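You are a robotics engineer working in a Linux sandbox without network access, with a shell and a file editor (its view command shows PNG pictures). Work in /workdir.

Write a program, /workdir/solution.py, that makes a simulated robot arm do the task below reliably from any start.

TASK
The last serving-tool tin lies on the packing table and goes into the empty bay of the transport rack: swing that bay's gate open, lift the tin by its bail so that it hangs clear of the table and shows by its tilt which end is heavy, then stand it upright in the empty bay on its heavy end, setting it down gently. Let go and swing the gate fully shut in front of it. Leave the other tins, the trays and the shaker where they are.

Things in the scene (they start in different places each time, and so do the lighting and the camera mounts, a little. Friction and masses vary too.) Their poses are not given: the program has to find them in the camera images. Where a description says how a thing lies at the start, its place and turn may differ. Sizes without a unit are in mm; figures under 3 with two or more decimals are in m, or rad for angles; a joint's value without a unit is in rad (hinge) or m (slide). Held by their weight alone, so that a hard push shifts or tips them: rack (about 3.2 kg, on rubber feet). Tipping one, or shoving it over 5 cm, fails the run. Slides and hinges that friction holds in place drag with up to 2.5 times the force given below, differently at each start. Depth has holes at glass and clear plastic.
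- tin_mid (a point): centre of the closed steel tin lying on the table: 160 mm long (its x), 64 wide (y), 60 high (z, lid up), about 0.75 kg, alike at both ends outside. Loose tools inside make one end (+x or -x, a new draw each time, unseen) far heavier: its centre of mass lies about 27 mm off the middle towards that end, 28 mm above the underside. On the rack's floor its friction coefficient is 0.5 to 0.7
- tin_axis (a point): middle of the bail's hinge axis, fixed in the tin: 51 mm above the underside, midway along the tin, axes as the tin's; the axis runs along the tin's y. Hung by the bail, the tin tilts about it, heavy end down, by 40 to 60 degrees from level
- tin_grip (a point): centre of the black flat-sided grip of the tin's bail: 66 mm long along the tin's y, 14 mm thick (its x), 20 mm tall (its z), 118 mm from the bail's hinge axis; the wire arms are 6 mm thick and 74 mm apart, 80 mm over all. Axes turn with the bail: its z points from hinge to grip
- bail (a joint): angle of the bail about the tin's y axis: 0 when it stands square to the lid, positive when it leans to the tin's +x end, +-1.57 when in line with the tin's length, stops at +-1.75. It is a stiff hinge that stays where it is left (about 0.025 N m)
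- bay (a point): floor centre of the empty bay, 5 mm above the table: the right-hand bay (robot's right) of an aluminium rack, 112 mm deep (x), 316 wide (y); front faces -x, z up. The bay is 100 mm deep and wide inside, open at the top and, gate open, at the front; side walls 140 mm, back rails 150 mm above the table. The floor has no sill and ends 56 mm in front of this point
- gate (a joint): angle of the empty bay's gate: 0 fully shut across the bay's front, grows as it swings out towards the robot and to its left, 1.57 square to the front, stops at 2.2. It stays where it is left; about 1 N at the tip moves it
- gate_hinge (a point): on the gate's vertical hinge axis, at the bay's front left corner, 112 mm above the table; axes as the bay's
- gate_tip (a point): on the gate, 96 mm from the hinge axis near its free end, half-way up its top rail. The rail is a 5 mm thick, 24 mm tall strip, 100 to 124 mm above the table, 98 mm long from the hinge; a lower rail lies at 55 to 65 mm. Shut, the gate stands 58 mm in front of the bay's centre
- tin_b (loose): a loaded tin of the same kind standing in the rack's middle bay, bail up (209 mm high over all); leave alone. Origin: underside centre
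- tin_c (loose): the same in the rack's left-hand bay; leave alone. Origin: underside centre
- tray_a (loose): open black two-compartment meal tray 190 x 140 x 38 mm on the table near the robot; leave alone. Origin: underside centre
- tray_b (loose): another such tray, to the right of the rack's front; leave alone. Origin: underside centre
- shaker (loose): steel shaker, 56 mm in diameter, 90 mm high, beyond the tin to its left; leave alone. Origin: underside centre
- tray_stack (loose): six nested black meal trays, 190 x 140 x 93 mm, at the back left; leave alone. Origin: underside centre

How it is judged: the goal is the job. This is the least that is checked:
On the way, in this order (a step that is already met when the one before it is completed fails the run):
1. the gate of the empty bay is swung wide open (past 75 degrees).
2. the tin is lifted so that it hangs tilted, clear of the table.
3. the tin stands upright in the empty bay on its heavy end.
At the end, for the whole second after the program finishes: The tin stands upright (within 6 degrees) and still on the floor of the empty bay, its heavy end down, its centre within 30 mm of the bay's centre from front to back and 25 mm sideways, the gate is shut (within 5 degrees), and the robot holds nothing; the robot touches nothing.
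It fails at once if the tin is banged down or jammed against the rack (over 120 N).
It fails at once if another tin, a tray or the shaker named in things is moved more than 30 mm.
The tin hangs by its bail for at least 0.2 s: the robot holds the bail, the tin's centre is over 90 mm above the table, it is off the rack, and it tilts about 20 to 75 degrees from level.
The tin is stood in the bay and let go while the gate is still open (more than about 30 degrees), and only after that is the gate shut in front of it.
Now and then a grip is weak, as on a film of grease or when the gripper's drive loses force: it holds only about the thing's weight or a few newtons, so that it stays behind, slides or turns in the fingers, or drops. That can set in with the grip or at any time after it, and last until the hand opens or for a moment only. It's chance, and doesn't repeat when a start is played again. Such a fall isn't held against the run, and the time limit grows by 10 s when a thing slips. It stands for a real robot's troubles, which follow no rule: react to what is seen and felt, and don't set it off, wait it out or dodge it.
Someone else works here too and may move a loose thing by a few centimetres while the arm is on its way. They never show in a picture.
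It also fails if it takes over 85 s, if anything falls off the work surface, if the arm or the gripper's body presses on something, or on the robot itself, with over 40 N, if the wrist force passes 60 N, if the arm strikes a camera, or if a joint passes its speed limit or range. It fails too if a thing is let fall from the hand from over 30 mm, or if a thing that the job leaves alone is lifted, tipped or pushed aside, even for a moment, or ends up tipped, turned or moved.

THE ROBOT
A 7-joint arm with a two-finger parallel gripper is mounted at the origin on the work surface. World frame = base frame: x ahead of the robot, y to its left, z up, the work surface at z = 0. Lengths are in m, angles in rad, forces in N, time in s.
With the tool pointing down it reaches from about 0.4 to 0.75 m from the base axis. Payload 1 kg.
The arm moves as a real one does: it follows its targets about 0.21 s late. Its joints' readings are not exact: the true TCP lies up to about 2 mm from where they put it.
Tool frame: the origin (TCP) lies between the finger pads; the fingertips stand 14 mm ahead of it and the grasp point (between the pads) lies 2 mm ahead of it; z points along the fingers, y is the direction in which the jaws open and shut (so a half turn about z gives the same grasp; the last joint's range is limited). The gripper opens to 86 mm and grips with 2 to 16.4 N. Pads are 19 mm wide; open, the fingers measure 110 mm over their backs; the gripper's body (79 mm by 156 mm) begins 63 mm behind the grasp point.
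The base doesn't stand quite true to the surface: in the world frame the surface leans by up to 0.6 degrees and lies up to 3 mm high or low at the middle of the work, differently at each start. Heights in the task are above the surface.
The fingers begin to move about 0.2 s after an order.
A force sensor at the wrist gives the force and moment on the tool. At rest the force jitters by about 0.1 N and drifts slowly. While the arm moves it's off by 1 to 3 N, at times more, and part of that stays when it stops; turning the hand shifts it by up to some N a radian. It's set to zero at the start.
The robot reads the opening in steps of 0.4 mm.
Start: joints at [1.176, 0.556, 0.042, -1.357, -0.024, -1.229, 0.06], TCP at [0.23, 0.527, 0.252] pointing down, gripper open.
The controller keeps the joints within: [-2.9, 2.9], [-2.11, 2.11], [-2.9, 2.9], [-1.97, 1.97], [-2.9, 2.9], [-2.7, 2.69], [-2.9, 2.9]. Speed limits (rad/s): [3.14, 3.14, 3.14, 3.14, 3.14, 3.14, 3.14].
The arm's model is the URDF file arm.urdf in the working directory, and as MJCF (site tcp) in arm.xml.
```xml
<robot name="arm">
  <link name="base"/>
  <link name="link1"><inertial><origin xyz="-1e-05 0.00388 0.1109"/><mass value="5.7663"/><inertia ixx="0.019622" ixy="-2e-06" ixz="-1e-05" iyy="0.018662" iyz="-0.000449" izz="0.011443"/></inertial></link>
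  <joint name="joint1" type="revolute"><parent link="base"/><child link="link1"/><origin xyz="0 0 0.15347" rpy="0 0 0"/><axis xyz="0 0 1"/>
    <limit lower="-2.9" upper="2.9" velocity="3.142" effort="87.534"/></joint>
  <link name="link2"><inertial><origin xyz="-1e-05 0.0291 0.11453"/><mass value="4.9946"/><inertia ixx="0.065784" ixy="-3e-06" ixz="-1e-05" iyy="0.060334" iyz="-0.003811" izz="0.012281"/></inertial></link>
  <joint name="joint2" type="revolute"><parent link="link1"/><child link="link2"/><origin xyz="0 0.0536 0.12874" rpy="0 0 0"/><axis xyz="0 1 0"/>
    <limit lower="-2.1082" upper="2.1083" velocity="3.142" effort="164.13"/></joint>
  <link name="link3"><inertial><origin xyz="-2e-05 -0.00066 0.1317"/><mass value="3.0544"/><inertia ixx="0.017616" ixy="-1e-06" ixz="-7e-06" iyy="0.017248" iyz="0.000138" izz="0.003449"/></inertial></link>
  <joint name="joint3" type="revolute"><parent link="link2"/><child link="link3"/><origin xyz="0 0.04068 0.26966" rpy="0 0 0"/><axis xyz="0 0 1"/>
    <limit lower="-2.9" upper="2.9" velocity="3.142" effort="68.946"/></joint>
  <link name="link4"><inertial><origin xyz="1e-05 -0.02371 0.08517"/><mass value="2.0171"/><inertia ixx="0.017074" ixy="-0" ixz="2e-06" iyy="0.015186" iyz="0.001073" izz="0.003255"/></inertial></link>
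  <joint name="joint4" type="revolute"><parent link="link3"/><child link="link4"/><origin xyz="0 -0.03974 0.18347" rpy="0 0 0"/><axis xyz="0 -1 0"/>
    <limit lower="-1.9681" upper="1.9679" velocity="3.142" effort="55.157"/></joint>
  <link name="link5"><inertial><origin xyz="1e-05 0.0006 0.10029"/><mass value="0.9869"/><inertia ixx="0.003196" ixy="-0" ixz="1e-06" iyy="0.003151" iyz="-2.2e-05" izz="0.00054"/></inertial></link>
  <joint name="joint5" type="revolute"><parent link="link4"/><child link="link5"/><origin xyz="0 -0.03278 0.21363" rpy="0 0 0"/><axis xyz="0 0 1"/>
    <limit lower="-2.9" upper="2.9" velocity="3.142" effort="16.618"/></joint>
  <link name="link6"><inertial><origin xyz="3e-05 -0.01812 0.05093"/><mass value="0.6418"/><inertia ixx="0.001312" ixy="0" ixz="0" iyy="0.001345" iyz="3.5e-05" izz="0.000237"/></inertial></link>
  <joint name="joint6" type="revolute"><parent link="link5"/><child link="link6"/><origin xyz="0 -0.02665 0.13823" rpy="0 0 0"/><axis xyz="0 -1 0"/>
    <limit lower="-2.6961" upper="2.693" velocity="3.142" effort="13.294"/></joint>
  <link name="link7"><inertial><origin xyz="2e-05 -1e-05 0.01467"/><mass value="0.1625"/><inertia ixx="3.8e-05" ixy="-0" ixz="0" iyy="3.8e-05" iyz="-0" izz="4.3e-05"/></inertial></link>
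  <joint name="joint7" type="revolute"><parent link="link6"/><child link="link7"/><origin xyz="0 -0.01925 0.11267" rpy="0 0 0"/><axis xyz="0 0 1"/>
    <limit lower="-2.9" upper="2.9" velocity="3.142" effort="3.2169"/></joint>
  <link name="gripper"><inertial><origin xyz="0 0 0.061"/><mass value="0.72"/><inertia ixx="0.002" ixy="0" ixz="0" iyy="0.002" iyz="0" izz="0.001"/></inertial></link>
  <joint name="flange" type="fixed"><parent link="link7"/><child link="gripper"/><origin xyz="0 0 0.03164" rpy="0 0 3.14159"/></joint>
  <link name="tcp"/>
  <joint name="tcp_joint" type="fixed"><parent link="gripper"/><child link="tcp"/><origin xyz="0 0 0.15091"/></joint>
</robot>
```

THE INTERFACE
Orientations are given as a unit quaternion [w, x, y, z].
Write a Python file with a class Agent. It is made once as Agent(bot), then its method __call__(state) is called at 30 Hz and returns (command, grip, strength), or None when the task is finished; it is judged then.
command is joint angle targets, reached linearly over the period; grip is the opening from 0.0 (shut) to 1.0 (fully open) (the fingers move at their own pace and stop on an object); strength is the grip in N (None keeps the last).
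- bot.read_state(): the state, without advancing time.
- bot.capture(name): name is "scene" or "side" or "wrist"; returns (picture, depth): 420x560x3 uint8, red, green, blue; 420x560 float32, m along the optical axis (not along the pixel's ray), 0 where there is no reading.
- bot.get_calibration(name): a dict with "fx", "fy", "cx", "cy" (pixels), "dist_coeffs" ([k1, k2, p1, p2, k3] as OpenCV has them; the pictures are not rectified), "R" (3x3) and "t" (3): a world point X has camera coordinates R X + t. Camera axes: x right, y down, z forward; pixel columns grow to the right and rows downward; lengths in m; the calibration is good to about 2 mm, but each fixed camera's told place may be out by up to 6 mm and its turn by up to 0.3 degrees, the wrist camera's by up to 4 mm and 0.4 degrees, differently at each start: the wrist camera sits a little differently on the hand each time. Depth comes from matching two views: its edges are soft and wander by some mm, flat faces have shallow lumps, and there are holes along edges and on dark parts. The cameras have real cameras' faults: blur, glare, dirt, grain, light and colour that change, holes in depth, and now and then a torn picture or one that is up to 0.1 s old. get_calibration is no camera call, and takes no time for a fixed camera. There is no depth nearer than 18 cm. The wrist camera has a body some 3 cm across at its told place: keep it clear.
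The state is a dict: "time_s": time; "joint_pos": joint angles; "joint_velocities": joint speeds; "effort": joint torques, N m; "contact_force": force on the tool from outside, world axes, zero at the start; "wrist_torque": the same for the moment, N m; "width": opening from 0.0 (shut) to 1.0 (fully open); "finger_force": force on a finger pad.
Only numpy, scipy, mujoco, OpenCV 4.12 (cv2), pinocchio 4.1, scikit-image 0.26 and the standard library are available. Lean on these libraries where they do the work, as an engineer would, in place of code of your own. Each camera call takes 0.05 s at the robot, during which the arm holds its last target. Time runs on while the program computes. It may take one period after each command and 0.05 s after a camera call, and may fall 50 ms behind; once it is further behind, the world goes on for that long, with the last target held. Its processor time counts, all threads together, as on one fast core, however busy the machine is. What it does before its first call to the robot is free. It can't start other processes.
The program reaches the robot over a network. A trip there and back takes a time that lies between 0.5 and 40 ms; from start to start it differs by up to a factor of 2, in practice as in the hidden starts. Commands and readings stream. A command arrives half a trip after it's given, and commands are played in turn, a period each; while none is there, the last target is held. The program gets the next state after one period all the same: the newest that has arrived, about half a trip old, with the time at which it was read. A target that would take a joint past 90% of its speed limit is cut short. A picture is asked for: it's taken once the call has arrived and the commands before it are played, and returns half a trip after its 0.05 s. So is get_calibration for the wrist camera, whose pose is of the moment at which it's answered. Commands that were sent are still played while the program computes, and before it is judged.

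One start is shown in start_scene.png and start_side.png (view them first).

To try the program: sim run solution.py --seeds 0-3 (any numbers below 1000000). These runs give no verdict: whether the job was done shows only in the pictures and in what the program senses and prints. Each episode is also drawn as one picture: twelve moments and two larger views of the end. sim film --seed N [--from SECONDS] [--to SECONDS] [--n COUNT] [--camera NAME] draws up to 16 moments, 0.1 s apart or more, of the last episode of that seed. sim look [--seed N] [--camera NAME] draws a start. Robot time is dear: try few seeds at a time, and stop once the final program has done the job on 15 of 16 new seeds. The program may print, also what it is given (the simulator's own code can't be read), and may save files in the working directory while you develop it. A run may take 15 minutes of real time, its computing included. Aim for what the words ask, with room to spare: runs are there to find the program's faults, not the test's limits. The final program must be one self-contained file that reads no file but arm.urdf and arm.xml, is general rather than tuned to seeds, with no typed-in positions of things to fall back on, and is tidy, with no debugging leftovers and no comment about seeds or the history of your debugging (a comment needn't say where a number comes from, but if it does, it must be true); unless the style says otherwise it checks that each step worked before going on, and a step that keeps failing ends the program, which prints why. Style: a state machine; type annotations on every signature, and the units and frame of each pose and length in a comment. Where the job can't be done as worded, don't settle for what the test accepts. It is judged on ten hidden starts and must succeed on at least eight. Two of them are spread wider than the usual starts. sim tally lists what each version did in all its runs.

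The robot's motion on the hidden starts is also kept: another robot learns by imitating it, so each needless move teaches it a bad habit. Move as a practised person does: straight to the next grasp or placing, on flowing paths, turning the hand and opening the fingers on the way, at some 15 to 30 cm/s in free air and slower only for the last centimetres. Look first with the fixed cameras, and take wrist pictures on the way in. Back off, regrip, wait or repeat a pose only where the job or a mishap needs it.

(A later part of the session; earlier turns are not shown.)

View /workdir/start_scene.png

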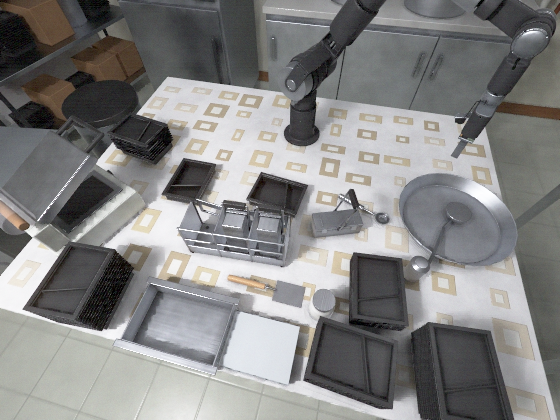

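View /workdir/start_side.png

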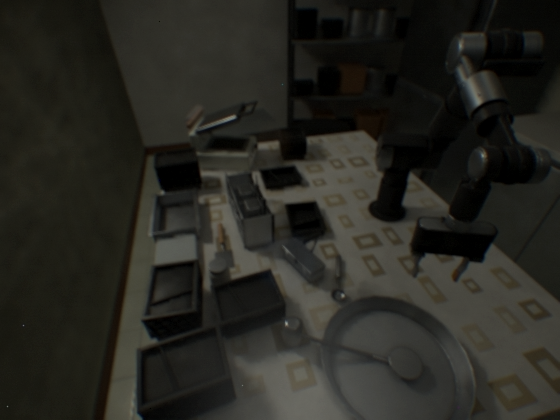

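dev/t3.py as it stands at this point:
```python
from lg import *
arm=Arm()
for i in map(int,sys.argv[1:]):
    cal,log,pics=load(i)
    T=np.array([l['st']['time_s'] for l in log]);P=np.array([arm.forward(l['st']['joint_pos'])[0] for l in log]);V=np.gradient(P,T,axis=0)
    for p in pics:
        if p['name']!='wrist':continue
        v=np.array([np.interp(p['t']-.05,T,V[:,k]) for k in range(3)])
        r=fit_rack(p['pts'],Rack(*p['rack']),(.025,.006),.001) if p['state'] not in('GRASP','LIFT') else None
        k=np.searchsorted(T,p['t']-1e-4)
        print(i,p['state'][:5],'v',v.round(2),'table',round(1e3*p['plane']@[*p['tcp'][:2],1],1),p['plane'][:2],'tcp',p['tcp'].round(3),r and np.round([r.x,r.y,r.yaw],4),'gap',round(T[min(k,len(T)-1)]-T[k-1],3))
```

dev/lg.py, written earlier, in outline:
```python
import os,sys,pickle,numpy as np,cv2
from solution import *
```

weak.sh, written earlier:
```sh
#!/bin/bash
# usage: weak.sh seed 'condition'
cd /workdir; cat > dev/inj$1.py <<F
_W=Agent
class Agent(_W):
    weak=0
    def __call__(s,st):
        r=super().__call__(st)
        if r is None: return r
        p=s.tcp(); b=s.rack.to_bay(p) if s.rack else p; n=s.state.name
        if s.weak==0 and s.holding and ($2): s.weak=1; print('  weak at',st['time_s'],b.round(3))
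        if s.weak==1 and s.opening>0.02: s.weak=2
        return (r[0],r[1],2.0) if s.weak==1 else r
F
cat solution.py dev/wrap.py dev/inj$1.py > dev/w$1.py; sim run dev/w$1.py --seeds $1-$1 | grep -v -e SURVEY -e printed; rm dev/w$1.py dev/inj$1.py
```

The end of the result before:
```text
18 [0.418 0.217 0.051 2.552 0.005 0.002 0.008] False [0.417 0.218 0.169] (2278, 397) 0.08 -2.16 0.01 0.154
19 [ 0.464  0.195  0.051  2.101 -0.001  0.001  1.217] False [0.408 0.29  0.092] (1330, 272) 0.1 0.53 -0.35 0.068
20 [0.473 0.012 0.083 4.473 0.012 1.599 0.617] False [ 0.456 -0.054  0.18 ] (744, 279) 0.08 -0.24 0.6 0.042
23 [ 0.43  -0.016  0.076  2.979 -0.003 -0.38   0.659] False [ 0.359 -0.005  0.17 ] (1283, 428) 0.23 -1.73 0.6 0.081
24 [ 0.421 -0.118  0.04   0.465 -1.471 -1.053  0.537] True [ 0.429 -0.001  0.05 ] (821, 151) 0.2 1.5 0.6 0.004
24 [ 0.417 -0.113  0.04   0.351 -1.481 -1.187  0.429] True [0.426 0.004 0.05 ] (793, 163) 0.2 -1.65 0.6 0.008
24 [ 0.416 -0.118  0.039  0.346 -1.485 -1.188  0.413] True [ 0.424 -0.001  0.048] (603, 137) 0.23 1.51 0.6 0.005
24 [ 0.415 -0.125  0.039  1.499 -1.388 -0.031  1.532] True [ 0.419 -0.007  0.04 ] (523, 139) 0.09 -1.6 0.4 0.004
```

```bash
cd /workdir; dev/weak.sh 16 "n=='CARRY' and b[1]<0.13"; dev/weak.sh 6 "n=='CARRY' and b[1]<0.5"
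```

```text
seed 16: stopped at 23.32 s: the arm or the gripper's body pressed on something with over 40 N (gripper body/arm wrist3 on gate_c0) (23.32 s, 0.32 s of it while the program computed)
  peaks (forces smoothed over 0.04 s; joint_speed as a share of its limit): {'wrist_N': 42.32, 'joint_speed': 0.62}
    run 25
      [0.3] OPEN_GATE gate 0.034 [ 0.5296 -0.2641 -0.0495  0.    ] [0.419 0.326 0.051 2.925 0.    0.    0.053]
      [7.1] GRASP gate 1.696 [ 0.524  -0.2711 -0.0635  0.006 ] [0.419 0.326 0.051 2.925 0.    0.    0.053]
      [11.3] LIFT gate 1.696 [ 0.524  -0.2711 -0.0635  0.006 ] [0.419 0.326 0.05  2.918 0.007 0.001 0.099]
      [12.8] CARRY gate 1.696 [ 0.524  -0.2711 -0.0635  0.006 ] [0.419 0.326 0.05  2.918 0.007 0.001 0.099]
      weak at 15.25 [-0.127  0.129  0.374]
    15.4 s, CARRY: the bail slipped out of the fingers
      [15.4] FIND_TIN gate 1.696 [ 0.524  -0.2711 -0.0635  0.006 ] [0.419 0.326 0.05  2.918 0.007 0.001 0.099]
    found [ 0.423 -0.102  0.041  2.86  -1.674  1.346 -0.397]
      [16.1] OPEN_GATE gate 1.288 [ 0.524  -0.2711 -0.0635  0.006 ] [ 0.423 -0.102  0.041  2.86  -1.674  1.346 -0.397]
      [19.9] GRASP gate 1.645 [ 0.5126 -0.2725 -0.027   0.0069] [ 0.423 -0.102  0.041  2.86  -1.674  1.346 -0.397]
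seed 16 drawn, picture: /workdir/pics/film_26_16.png
1 run
seed 6: ran (46.01 s, 0.46 s of it while the program computed)
  peaks (forces smoothed over 0.04 s; joint_speed as a share of its limit): {'wrist_N': 18.1, 'joint_speed': 0.56}
    run 26
      [0.3] OPEN_GATE gate 0.408 [ 0.6333 -0.3135 -0.0267  0.    ] [0.481 0.277 0.051 1.209 0.    0.    0.155]
      [7.1] GRASP gate 1.676 [ 0.6246 -0.3146 -0.0499  0.003 ] [0.481 0.277 0.051 1.209 0.    0.    0.155]
      [11.4] LIFT gate 1.676 [ 0.6246 -0.3146 -0.0499  0.003 ] [ 0.474  0.273  0.051  1.193 -0.003  0.001  0.159]
      [12.9] CARRY gate 1.676 [ 0.6246 -0.3146 -0.0499  0.003 ] [ 0.474  0.273  0.051  1.193 -0.003  0.001  0.159]
      weak at 13.775 [-0.169  0.494  0.36 ]
    14.0 s, CARRY: the bail slipped out of the fingers
      [14.0] FIND_TIN gate 1.676 [ 0.6246 -0.3146 -0.0499  0.003 ] [ 0.474  0.273  0.051  1.193 -0.003  0.001  0.159]
    found [0.461 0.091 0.081 4.609 0.002 1.55  0.504]
      [14.6] GRASP gate 1.676 [ 0.6246 -0.3146 -0.0499  0.003 ] [0.461 0.091 0.081 4.609 0.002 1.55  0.504]
      [17.6] LIFT gate 1.676 [ 0.6246 -0.3146 -0.0499  0.003 ] [ 0.462  0.101  0.079  4.612 -0.001  1.575  0.708]
      [20.1] CARRY gate 1.676 [ 0.6246 -0.3146 -0.0499  0.003 ] [ 0.462  0.101  0.079  4.612 -0.001  1.575  0.708]
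      [23.0] STAND gate 1.676 [ 0.6252 -0.3168 -0.0447 -0.001 ] [ 0.462  0.101  0.079  4.612 -0.001  1.575  0.708]
    touch [-0.0015 -0.0006  0.0043] -6.15 [6.224 0.001 0.856] [-0.0003 -0.0013  0.1155]
      [27.2] RELEASE gate 1.676 [ 0.6252 -0.3168 -0.0447 -0.001 ] [ 0.462  0.101  0.079  4.612 -0.001  1.575  0.708]
    stood [-1.8 -0.2 64.2] [-0.0101 -0.0053  0.0889] (1513, 7) 1521
    28.2 s, RELEASE: the tin does not seem to stand in the bay
      [28.1] FIND_TIN gate 1.677 [ 0.6252 -0.3168 -0.0447 -0.001 ] [ 0.462  0.101  0.079  4.612 -0.001  1.575  0.708]
    found [ 0.635 -0.32   0.098 -0.035 -0.002  1.117  0.166]
      [28.9] GRASP gate 1.675 [ 0.6252 -0.3168 -0.0447 -0.001 ] [ 0.635 -0.32   0.098 -0.035 -0.002  1.117  0.166]
      [31.4] LIFT gate 1.675 [ 0.6252 -0.3168 -0.0447 -0.001 ] [ 0.634 -0.319  0.098 -0.027  0.002  1.119  0.151]
      [33.0] CARRY gate 1.675 [ 0.6252 -0.3168 -0.0447 -0.001 ] [ 0.634 -0.319  0.098 -0.027  0.002  1.119  0.151]
      [34.4] STAND gate 1.675 [ 0.6245 -0.316  -0.0412  0.0029] [ 0.634 -0.319  0.098 -0.027  0.002  1.119  0.151]
    touch [ 0.0013 -0.0009  0.0001] -5.97 [ 6.243 -0.002  0.889] [-0.0013  0.0011  0.1144]
      [38.0] RELEASE gate 1.675 [ 0.6245 -0.316  -0.0412  0.0029] [ 0.634 -0.319  0.098 -0.027  0.002  1.119  0.151]
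    stood [-0.9  0.  89.9] [-0.0014 -0.0018  0.0845] (1142, 17) 1147
      [38.9] SHUT_GATE gate 1.680 [ 0.6245 -0.316  -0.0412  0.0029] [ 0.634 -0.319  0.098 -0.027  0.002  1.119  0.151]
    stop True [-0.0704 -0.0347  0.1266]
    gate -0.4659043579126428
    The tin stands on its heavy end in the bay, and the gate is shut.
      [44.4] DONE gate -0.008 [ 0.6245 -0.316  -0.0412  0.0029] [ 0.634 -0.319  0.098 -0.027  0.002  1.119  0.151]
seed 6 drawn, picture: /workdir/pics/film_27_6.png
1 run
```

```bash
cd /workdir; python dev/lg.py 26 23.0 27.6 2; python dev/t3.py 26 | grep -e STAND -e RELEA; sim film --seed 16 --from 19.5 --to 23.3 --n 8 --camera side; sim film --seed 6 --from 24.5 --to 28 --n 12 --camera wrist
```

```text
23.01 CARRY [ 523.3 -309.6  343.3] [ 512.7 -308.5  358.6] F [ 0.   1.6 -6. ] M [-0.01  0.03 -0.01] w14.2 f16.4
23.22 STAND [ 525.8 -309.7  339. ] [ 520.4 -309.6  346.7] F [ 0.2 -0.1 -6.5] M [-0.01 -0.04 -0.01] w14.2 f16.4
23.28 STAND [ 529.  -310.1  332.7] [ 522.7 -308.1  344. ] F [ 0.9  1.2 -7.3] M [ 0.14 -0.15 -0.02] w14.2 f16.4
23.35 STAND [ 532.9 -310.6  323.8] [ 523.2 -308.2  343.3] F [-0.9  1.2 -6. ] M [ 0.18  0.09 -0.01] w14.2 f16.4
23.42 STAND [ 537.  -311.3  313.6] [ 524.  -310.   342.2] F [-1.4  0.3 -5.6] M [ 0.02  0.19 -0.  ] w14.2 f16.4
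23.48 STAND [ 540.7 -312.1  303.8] [ 526.6 -311.8  338.4] F [-0.9  0.3 -4.9] M [-0.2   0.16 -0.02] w14.2 f16.4
23.55 STAND [ 544.3 -312.8  294.5] [ 530.8 -312.1  332.2] F [-0.8 -0.2 -3.9] M [-0.02  0.15 -0.01] w14.2 f16.4
23.62 STAND [ 547.8 -313.4  285.2] [ 536.  -311.7  324.3] F [ 0.7 -0.  -6. ] M [ 0.08 -0.01 -0.01] w14.2 f16.4
23.68 STAND [ 551.3 -314.1  275.9] [ 540.5 -311.6  314.4] F [ 0.7 -0.1 -4.9] M [-0.02 -0.18 -0.01] w14.2 f16.4
23.75 STAND [ 554.7 -314.7  267.2] [ 542.7 -311.9  303.9] F [-0.8 -0.3 -6.7] M [0.06 0.02 0.  ] w14.2 f16.4
23.82 STAND [ 557.9 -315.1  259.9] [ 544.6 -312.8  293.9] F [-1.3  1.2 -5.7] M [ 0.07  0.22 -0.01] w14.2 f16.4
23.88 STAND [ 560.9 -315.3  253.6] [ 548.1 -314.   284.4] F [-1.   1.1 -5.5] M [-0.03  0.11 -0.01] w14.2 f16.4
23.95 STAND [ 563.9 -315.4  247.6] [ 552.1 -314.8  275.8] F [-0.3  0.4 -6.6] M [-0.08 -0.04 -0.01] w14.2 f16.4
24.02 STAND [ 566.8 -315.6  241.7] [ 555.3 -314.8  267.7] F [ 1.7  1.3 -6.8] M [-0.01 -0.03 -0.  ] w14.2 f16.4
24.08 STAND [ 569.8 -315.7  235.7] [ 558.  -314.5  260.3] F [ 0.5  0.9 -6.4] M [ 0.07  0.08 -0.01] w14.2 f16.4
24.15 STAND [ 572.8 -315.8  229.8] [ 561.  -314.8  253.6] F [-0.1  0.2 -5.9] M [ 0.05  0.08 -0.01] w14.2 f16.4
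24.22 STAND [ 575.5 -316.   224.3] [ 564.1 -315.4  247.5] F [-0.5 -0.5 -6. ] M [-0.05 -0.02  0.01] w14.2 f16.4
24.28 STAND [ 577.5 -316.   220.4] [ 566.5 -315.6  241.1] F [ 0.1 -0.6 -5.9] M [-0.07 -0.05 -0.  ] w14.2 f16.4
24.35 STAND [ 578.5 -316.1  218.4] [ 568.5 -315.1  234.3] F [-0.4  0.5 -5.6] M [ 0.02  0.06 -0.01] w14.2 f16.4
24.42 STAND [ 579.  -316.1  217.4] [ 570.7 -314.5  227.6] F [-0.9  0.8 -7.1] M [ 0.01  0.05 -0.  ] w14.2 f16.4
24.48 STAND [ 579.4 -316.1  216.5] [ 573.1 -314.3  222.4] F [-0.1  0.5 -7.7] M [0.05 0.04 0.01] w14.2 f16.4
24.55 STAND [ 579.9 -316.1  215.6] [ 575.5 -314.6  219.5] F [-0.4  0.7 -6.4] M [ 0.06 -0.02 -0.  ] w14.2 f16.4
24.62 STAND [ 580.3 -316.2  214.7] [ 577.3 -315.4  218.4] F [-0.   1.4 -6. ] M [-0.01 -0.02 -0.02] w14.2 f16.4
24.68 STAND [ 580.8 -316.2  213.8] [ 578.3 -316.1  217.9] F [-0.3  0.7 -5.9] M [-0.04 -0.03 -0.01] w14.2 f16.4
24.75 STAND [ 581.2 -316.2  212.9] [ 578.8 -316.5  217.7] F [-0.9  0.7 -3.7] M [ 0.08  0.15 -0.  ] w14.2 f16.4
24.82 STAND [ 579.5 -316.8  217.6] [ 579.5 -316.8  217.6] F [-1.2  0.5 -0.8] M [ 0.11  0.26 -0.02] w14.2 f16.4
24.88 STAND [ 579.8 -316.8  217.7] [ 580.3 -317.2  217.6] F [-1.   0.7  0.8] M [ 0.14  0.31 -0.  ] w14.2 f16.4
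24.95 STAND [ 580.8 -316.9  217.8] [ 580.9 -317.5  217.5] F [-1.2  0.8  3. ] M [ 0.16  0.36 -0.  ] w14.2 f16.4
25.02 STAND [ 582.6 -317.   218. ] [ 581.  -317.5  217.5] F [-1.5  0.9  1.7] M [0.13 0.35 0.  ] w14.2 f16.4
25.08 STAND [ 585.3 -317.1  218.3] [ 581.  -317.6  217.5] F [-1.   0.9  0.1] M [ 0.1   0.28 -0.  ] w14.2 f16.4
25.15 STAND [ 588.6 -317.2  218.5] [ 581.1 -317.5  217.5] F [-0.9  0.8 -0.8] M [ 0.03  0.21 -0.01] w14.2 f16.4
25.22 STAND [ 592.3 -317.4  218.7] [ 581.7 -317.5  217.6] F [-1.1  0.8 -1.3] M [-0.01  0.29 -0.01] w14.2 f16.4
25.28 STAND [ 595.9 -317.6  218.6] [ 583.  -317.6  217.7] F [-1.5  0.2 -1. ] M [-0.    0.37 -0.02] w14.2 f16.4
25.35 STAND [ 599.6 -317.7  218.5] [ 585.4 -318.   217.7] F [-1.4  0.3 -1.7] M [0.02 0.28 0.01] w14.2 f16.4
25.42 STAND [ 603.3 -317.9  218.1] [ 588.5 -318.3  217.7] F [-0.5  0.3 -2.8] M [-0.02  0.17 -0.  ] w14.2 f16.4
25.48 STAND [ 606.9 -318.   217.7] [ 591.8 -318.5  217.8] F [-0.6  0.5 -2.7] M [-0.02  0.15 -0.01] w14.2 f16.4
25.55 STAND [ 610.5 -318.2  217.1] [ 595.1 -318.7  217.8] F [-0.6 -0.1 -2.9] M [-0.02  0.25 -0.01] w14.2 f16.4
25.62 STAND [ 614.1 -318.4  216.4] [ 598.9 -318.7  217.7] F [-1.9 -0.1 -2.9] M [-0.03  0.26 -0.  ] w14.2 f16.4
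25.68 STAND [ 617.7 -318.5  215.5] [ 603.2 -318.4  217.6] F [-1.1  0.2 -2.5] M [-0.02  0.17 -0.02] w14.2 f16.4
25.75 STAND [ 621.2 -318.7  214.5] [ 607.2 -318.3  217.6] F [-0.8  0.9 -1.6] M [-0.01  0.18 -0.01] w14.2 f16.4
25.82 STAND [ 624.7 -318.8  213.4] [ 610.7 -318.5  217.6] F [-0.7  0.7  0.3] M [ 0.03  0.33 -0.01] w14.2 f16.4
25.88 STAND [ 628.1 -319.   212.1] [ 614.1 -319.   217.5] F [-1.5  0.5  1.6] M [0.06 0.42 0.01] w14.2 f16.4
25.95 STAND [ 631.5 -319.1  210.7] [ 617.8 -319.6  217.5] F [-1.7  0.8  3.7] M [ 0.09  0.46 -0.01] w14.2 f16.4
26.02 STAND [ 634.8 -319.3  209.1] [ 621.7 -320.1  217.7] F [-2.2  0.6  7.4] M [ 0.16  0.52 -0.  ] w14.2 f16.4
26.08 STAND [ 638.  -319.4  207.5] [ 625.3 -320.4  217.8] F [-3.1  0.7  9.9] M [0.21 0.8  0.02] w14.2 f16.4
26.15 STAND [ 640.7 -319.6  206. ] [ 628.  -321.   217.7] F [-3.5  0.8 11.7] M [0.3  0.93 0.04] w14.2 f16.5
26.22 STAND [ 642.6 -319.6  204.9] [ 632.1 -321.8  217.4] F [-2.6  1.5 12.5] M [0.25 0.81 0.02] w14.5 f16.5
26.28 STAND [ 643.8 -319.7  204.1] [ 636.1 -322.1  217. ] F [-2.2  0.9 15.1] M [0.23 0.74 0.02] w14.9 f16.5
26.35 STAND [ 644.3 -319.7  203.8] [ 640.1 -322.4  216.6] F [-1.8  1.4 14.6] M [0.22 0.64 0.01] w15.2 f16.5
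26.42 STAND [ 644.4 -319.7  203.8] [ 643.2 -322.7  216. ] F [-1.2  1.9 16.8] M [0.22 0.5  0.02] w15.2 f16.4
26.48 STAND [ 644.4 -319.7  203.8] [ 645.7 -322.8  215.6] F [-1.4  1.1 17.7] M [0.17 0.43 0.01] w15.6 f16.4
26.55 STAND [ 644.4 -319.7  203.8] [ 647.6 -322.7  215.3] F [-0.9  0.9 18. ] M [0.14 0.39 0.  ] w16.0 f16.4
26.62 STAND [ 644.4 -319.7  203.8] [ 648.5 -322.5  215.1] F [-1.2  1.2 18. ] M [0.11 0.37 0.01] w16.0 f16.3
26.68 STAND [ 644.4 -319.7  203.8] [ 649.4 -322.4  215. ] F [-0.7  0.9 18.2] M [0.07 0.4  0.  ] w16.0 f16.4
26.75 STAND [ 644.4 -319.7  203.8] [ 649.8 -322.2  215. ] F [-0.8  0.8 17.3] M [ 0.05  0.37 -0.  ] w16.0 f16.4
26.82 STAND [ 644.4 -319.7  203.8] [ 650.2 -322.1  214.8] F [-0.3  0.7 18.1] M [0.02 0.31 0.  ] w16.0 f16.3
26.88 STAND [ 644.4 -319.7  203.8] [ 650.3 -322.2  214.8] F [-0.3  0.5 17.9] M [0.04 0.34 0.01] w16.0 f16.4
26.95 STAND [ 644.4 -319.7  203.8] [ 650.3 -322.2  214.8] F [-0.3  0.7 17.8] M [0.03 0.31 0.02] w16.0 f16.4
27.02 STAND [ 644.4 -319.7  203.8] [ 650.3 -322.2  214.9] F [-0.5  0.7 17.8] M [0.02 0.32 0.  ] w16.0 f16.4
27.08 STAND [ 644.4 -319.7  203.8] [ 650.3 -322.1  214.8] F [-0.4  0.6 18. ] M [0.02 0.32 0.01] w16.0 f16.4
27.15 STAND [ 644.4 -319.7  203.8] [ 650.3 -322.2  214.8] F [-0.4  0.6 17.8] M [0.01 0.3  0.01] w16.0 f16.4
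27.22 STAND [ 644.4 -319.7  203.8] [ 650.3 -322.2  214.8] F [-0.5  0.5 17.9] M [0.02 0.31 0.01] w16.0 f16.4
27.28 RELEA [ 650.3 -322.2  214.8] [ 650.3 -322.1  214.8] F [-0.5  0.6 18. ] M [0.02 0.31 0.01] w16.0 f16.4
27.35 RELEA [ 650.3 -322.2  214.8] [ 650.3 -322.2  214.8] F [-0.3  0.1 17.6] M [0.01 0.31 0.03] w16.0 f16.4
27.42 RELEA [ 650.3 -322.2  214.8] [ 649.8 -321.7  215.1] F [-1.4  0.9 10.7] M [-0.06  0.36  0.04] w16.0 f16.3
27.48 RELEA [ 650.3 -322.2  214.8] [ 650.6 -322.1  215.1] F [-1.   0.2  6.9] M [-0.05  0.33  0.03] w16.0 f16.3
27.55 RELEA [ 650.3 -322.2  214.8] [ 651.4 -321.8  213.6] F [-0.3 -0.   0.9] M [-0.03  0.    0.01] w22.1 f0.0
26 STAND v [ 0.03 -0.02 -0.06] table 0.5 [-0.014 -0.003] tcp [ 0.514 -0.311  0.355] [ 0.6257 -0.3189 -0.0395] gap 0.175
26 RELEA v [0.   0.   0.13] table 4.2 [-0.0128 -0.0011] tcp [ 0.651 -0.321  0.24 ] [ 0.6264 -0.3146 -0.0473] gap 0.117
26 STAND v [ 0.04 -0.   -0.06] table 4.4 [-0.0137  0.0002] tcp [ 0.516 -0.313  0.356] [ 0.6236 -0.3151 -0.0378] gap 0.117
26 RELEA v [ 0.   -0.    0.14] table 8.9 [-0.0124 -0.001 ] tcp [ 0.642 -0.316  0.241] [ 0.6264 -0.3146 -0.0464] gap 0.117
picture: /workdir/pics/part_2_16.png
picture: /workdir/pics/part_3_6.png
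```

View /workdir/pics/part_3_6.png

View /workdir/pics/part_2_16.png

```bash
cd /workdir; cat > dev/sw.py <<'E'
from lg import *
arm=Arm();ims=[]
for i in sys.argv[1:]:
    try: cal,log,pics=load(i)
    except Exception: continue
    L=[l for l in log if l['state']=='STAND'];k=[j for j in range(1,len(L)) if L[j]['st']['time_s']-L[j-1]['st']['time_s']>1]
    if k:L=L[:k[0]]
    r=Rack(*[p for p in pics if p['state']=='STAND'][0]['rack'])
    P=r.to_bay(np.array([arm.forward(l['st']['joint_pos'])[0] for l in L]));C=r.to_bay(np.array([l['pose'][:3] for l in L]));F=np.array([l['st']['contact_force'][2] for l in L])
    I=np.full((300,470,3),255,np.uint8);z0=P[np.argmin(abs(P[:,0]+.02)),2]
    for X,Y,c in((C[:,0],60-(C[:,2]-z0)*5000,(0,160,0)),(P[:,0],60-(P[:,2]-z0)*5000,(0,0,0)),(P[:,0],240-F*6,(255,0,0))):
        cv2.polylines(I,[np.c_[(X+.055)*5000,Y].astype(np.int32)],False,c,1,cv2.LINE_AA)
    cv2.line(I,(0,240),(470,240),(200,200,200));cv2.putText(I,i,(400,20),0,.6,(0,0,0));cv2.rectangle(I,(0,0),(469,299),(0,0,0));ims.append(I)
while len(ims)%4: ims.append(ims[0]*0)
cv2.imwrite('dev/b.png',np.vstack([np.hstack(ims[k:k+4]) for k in range(0,len(ims),4)]))
E
python dev/sw.py 7 8 9 10 11 12 13 14 15 16 17 18 19 20 21 22 26
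```

View /workdir/dev/b.png

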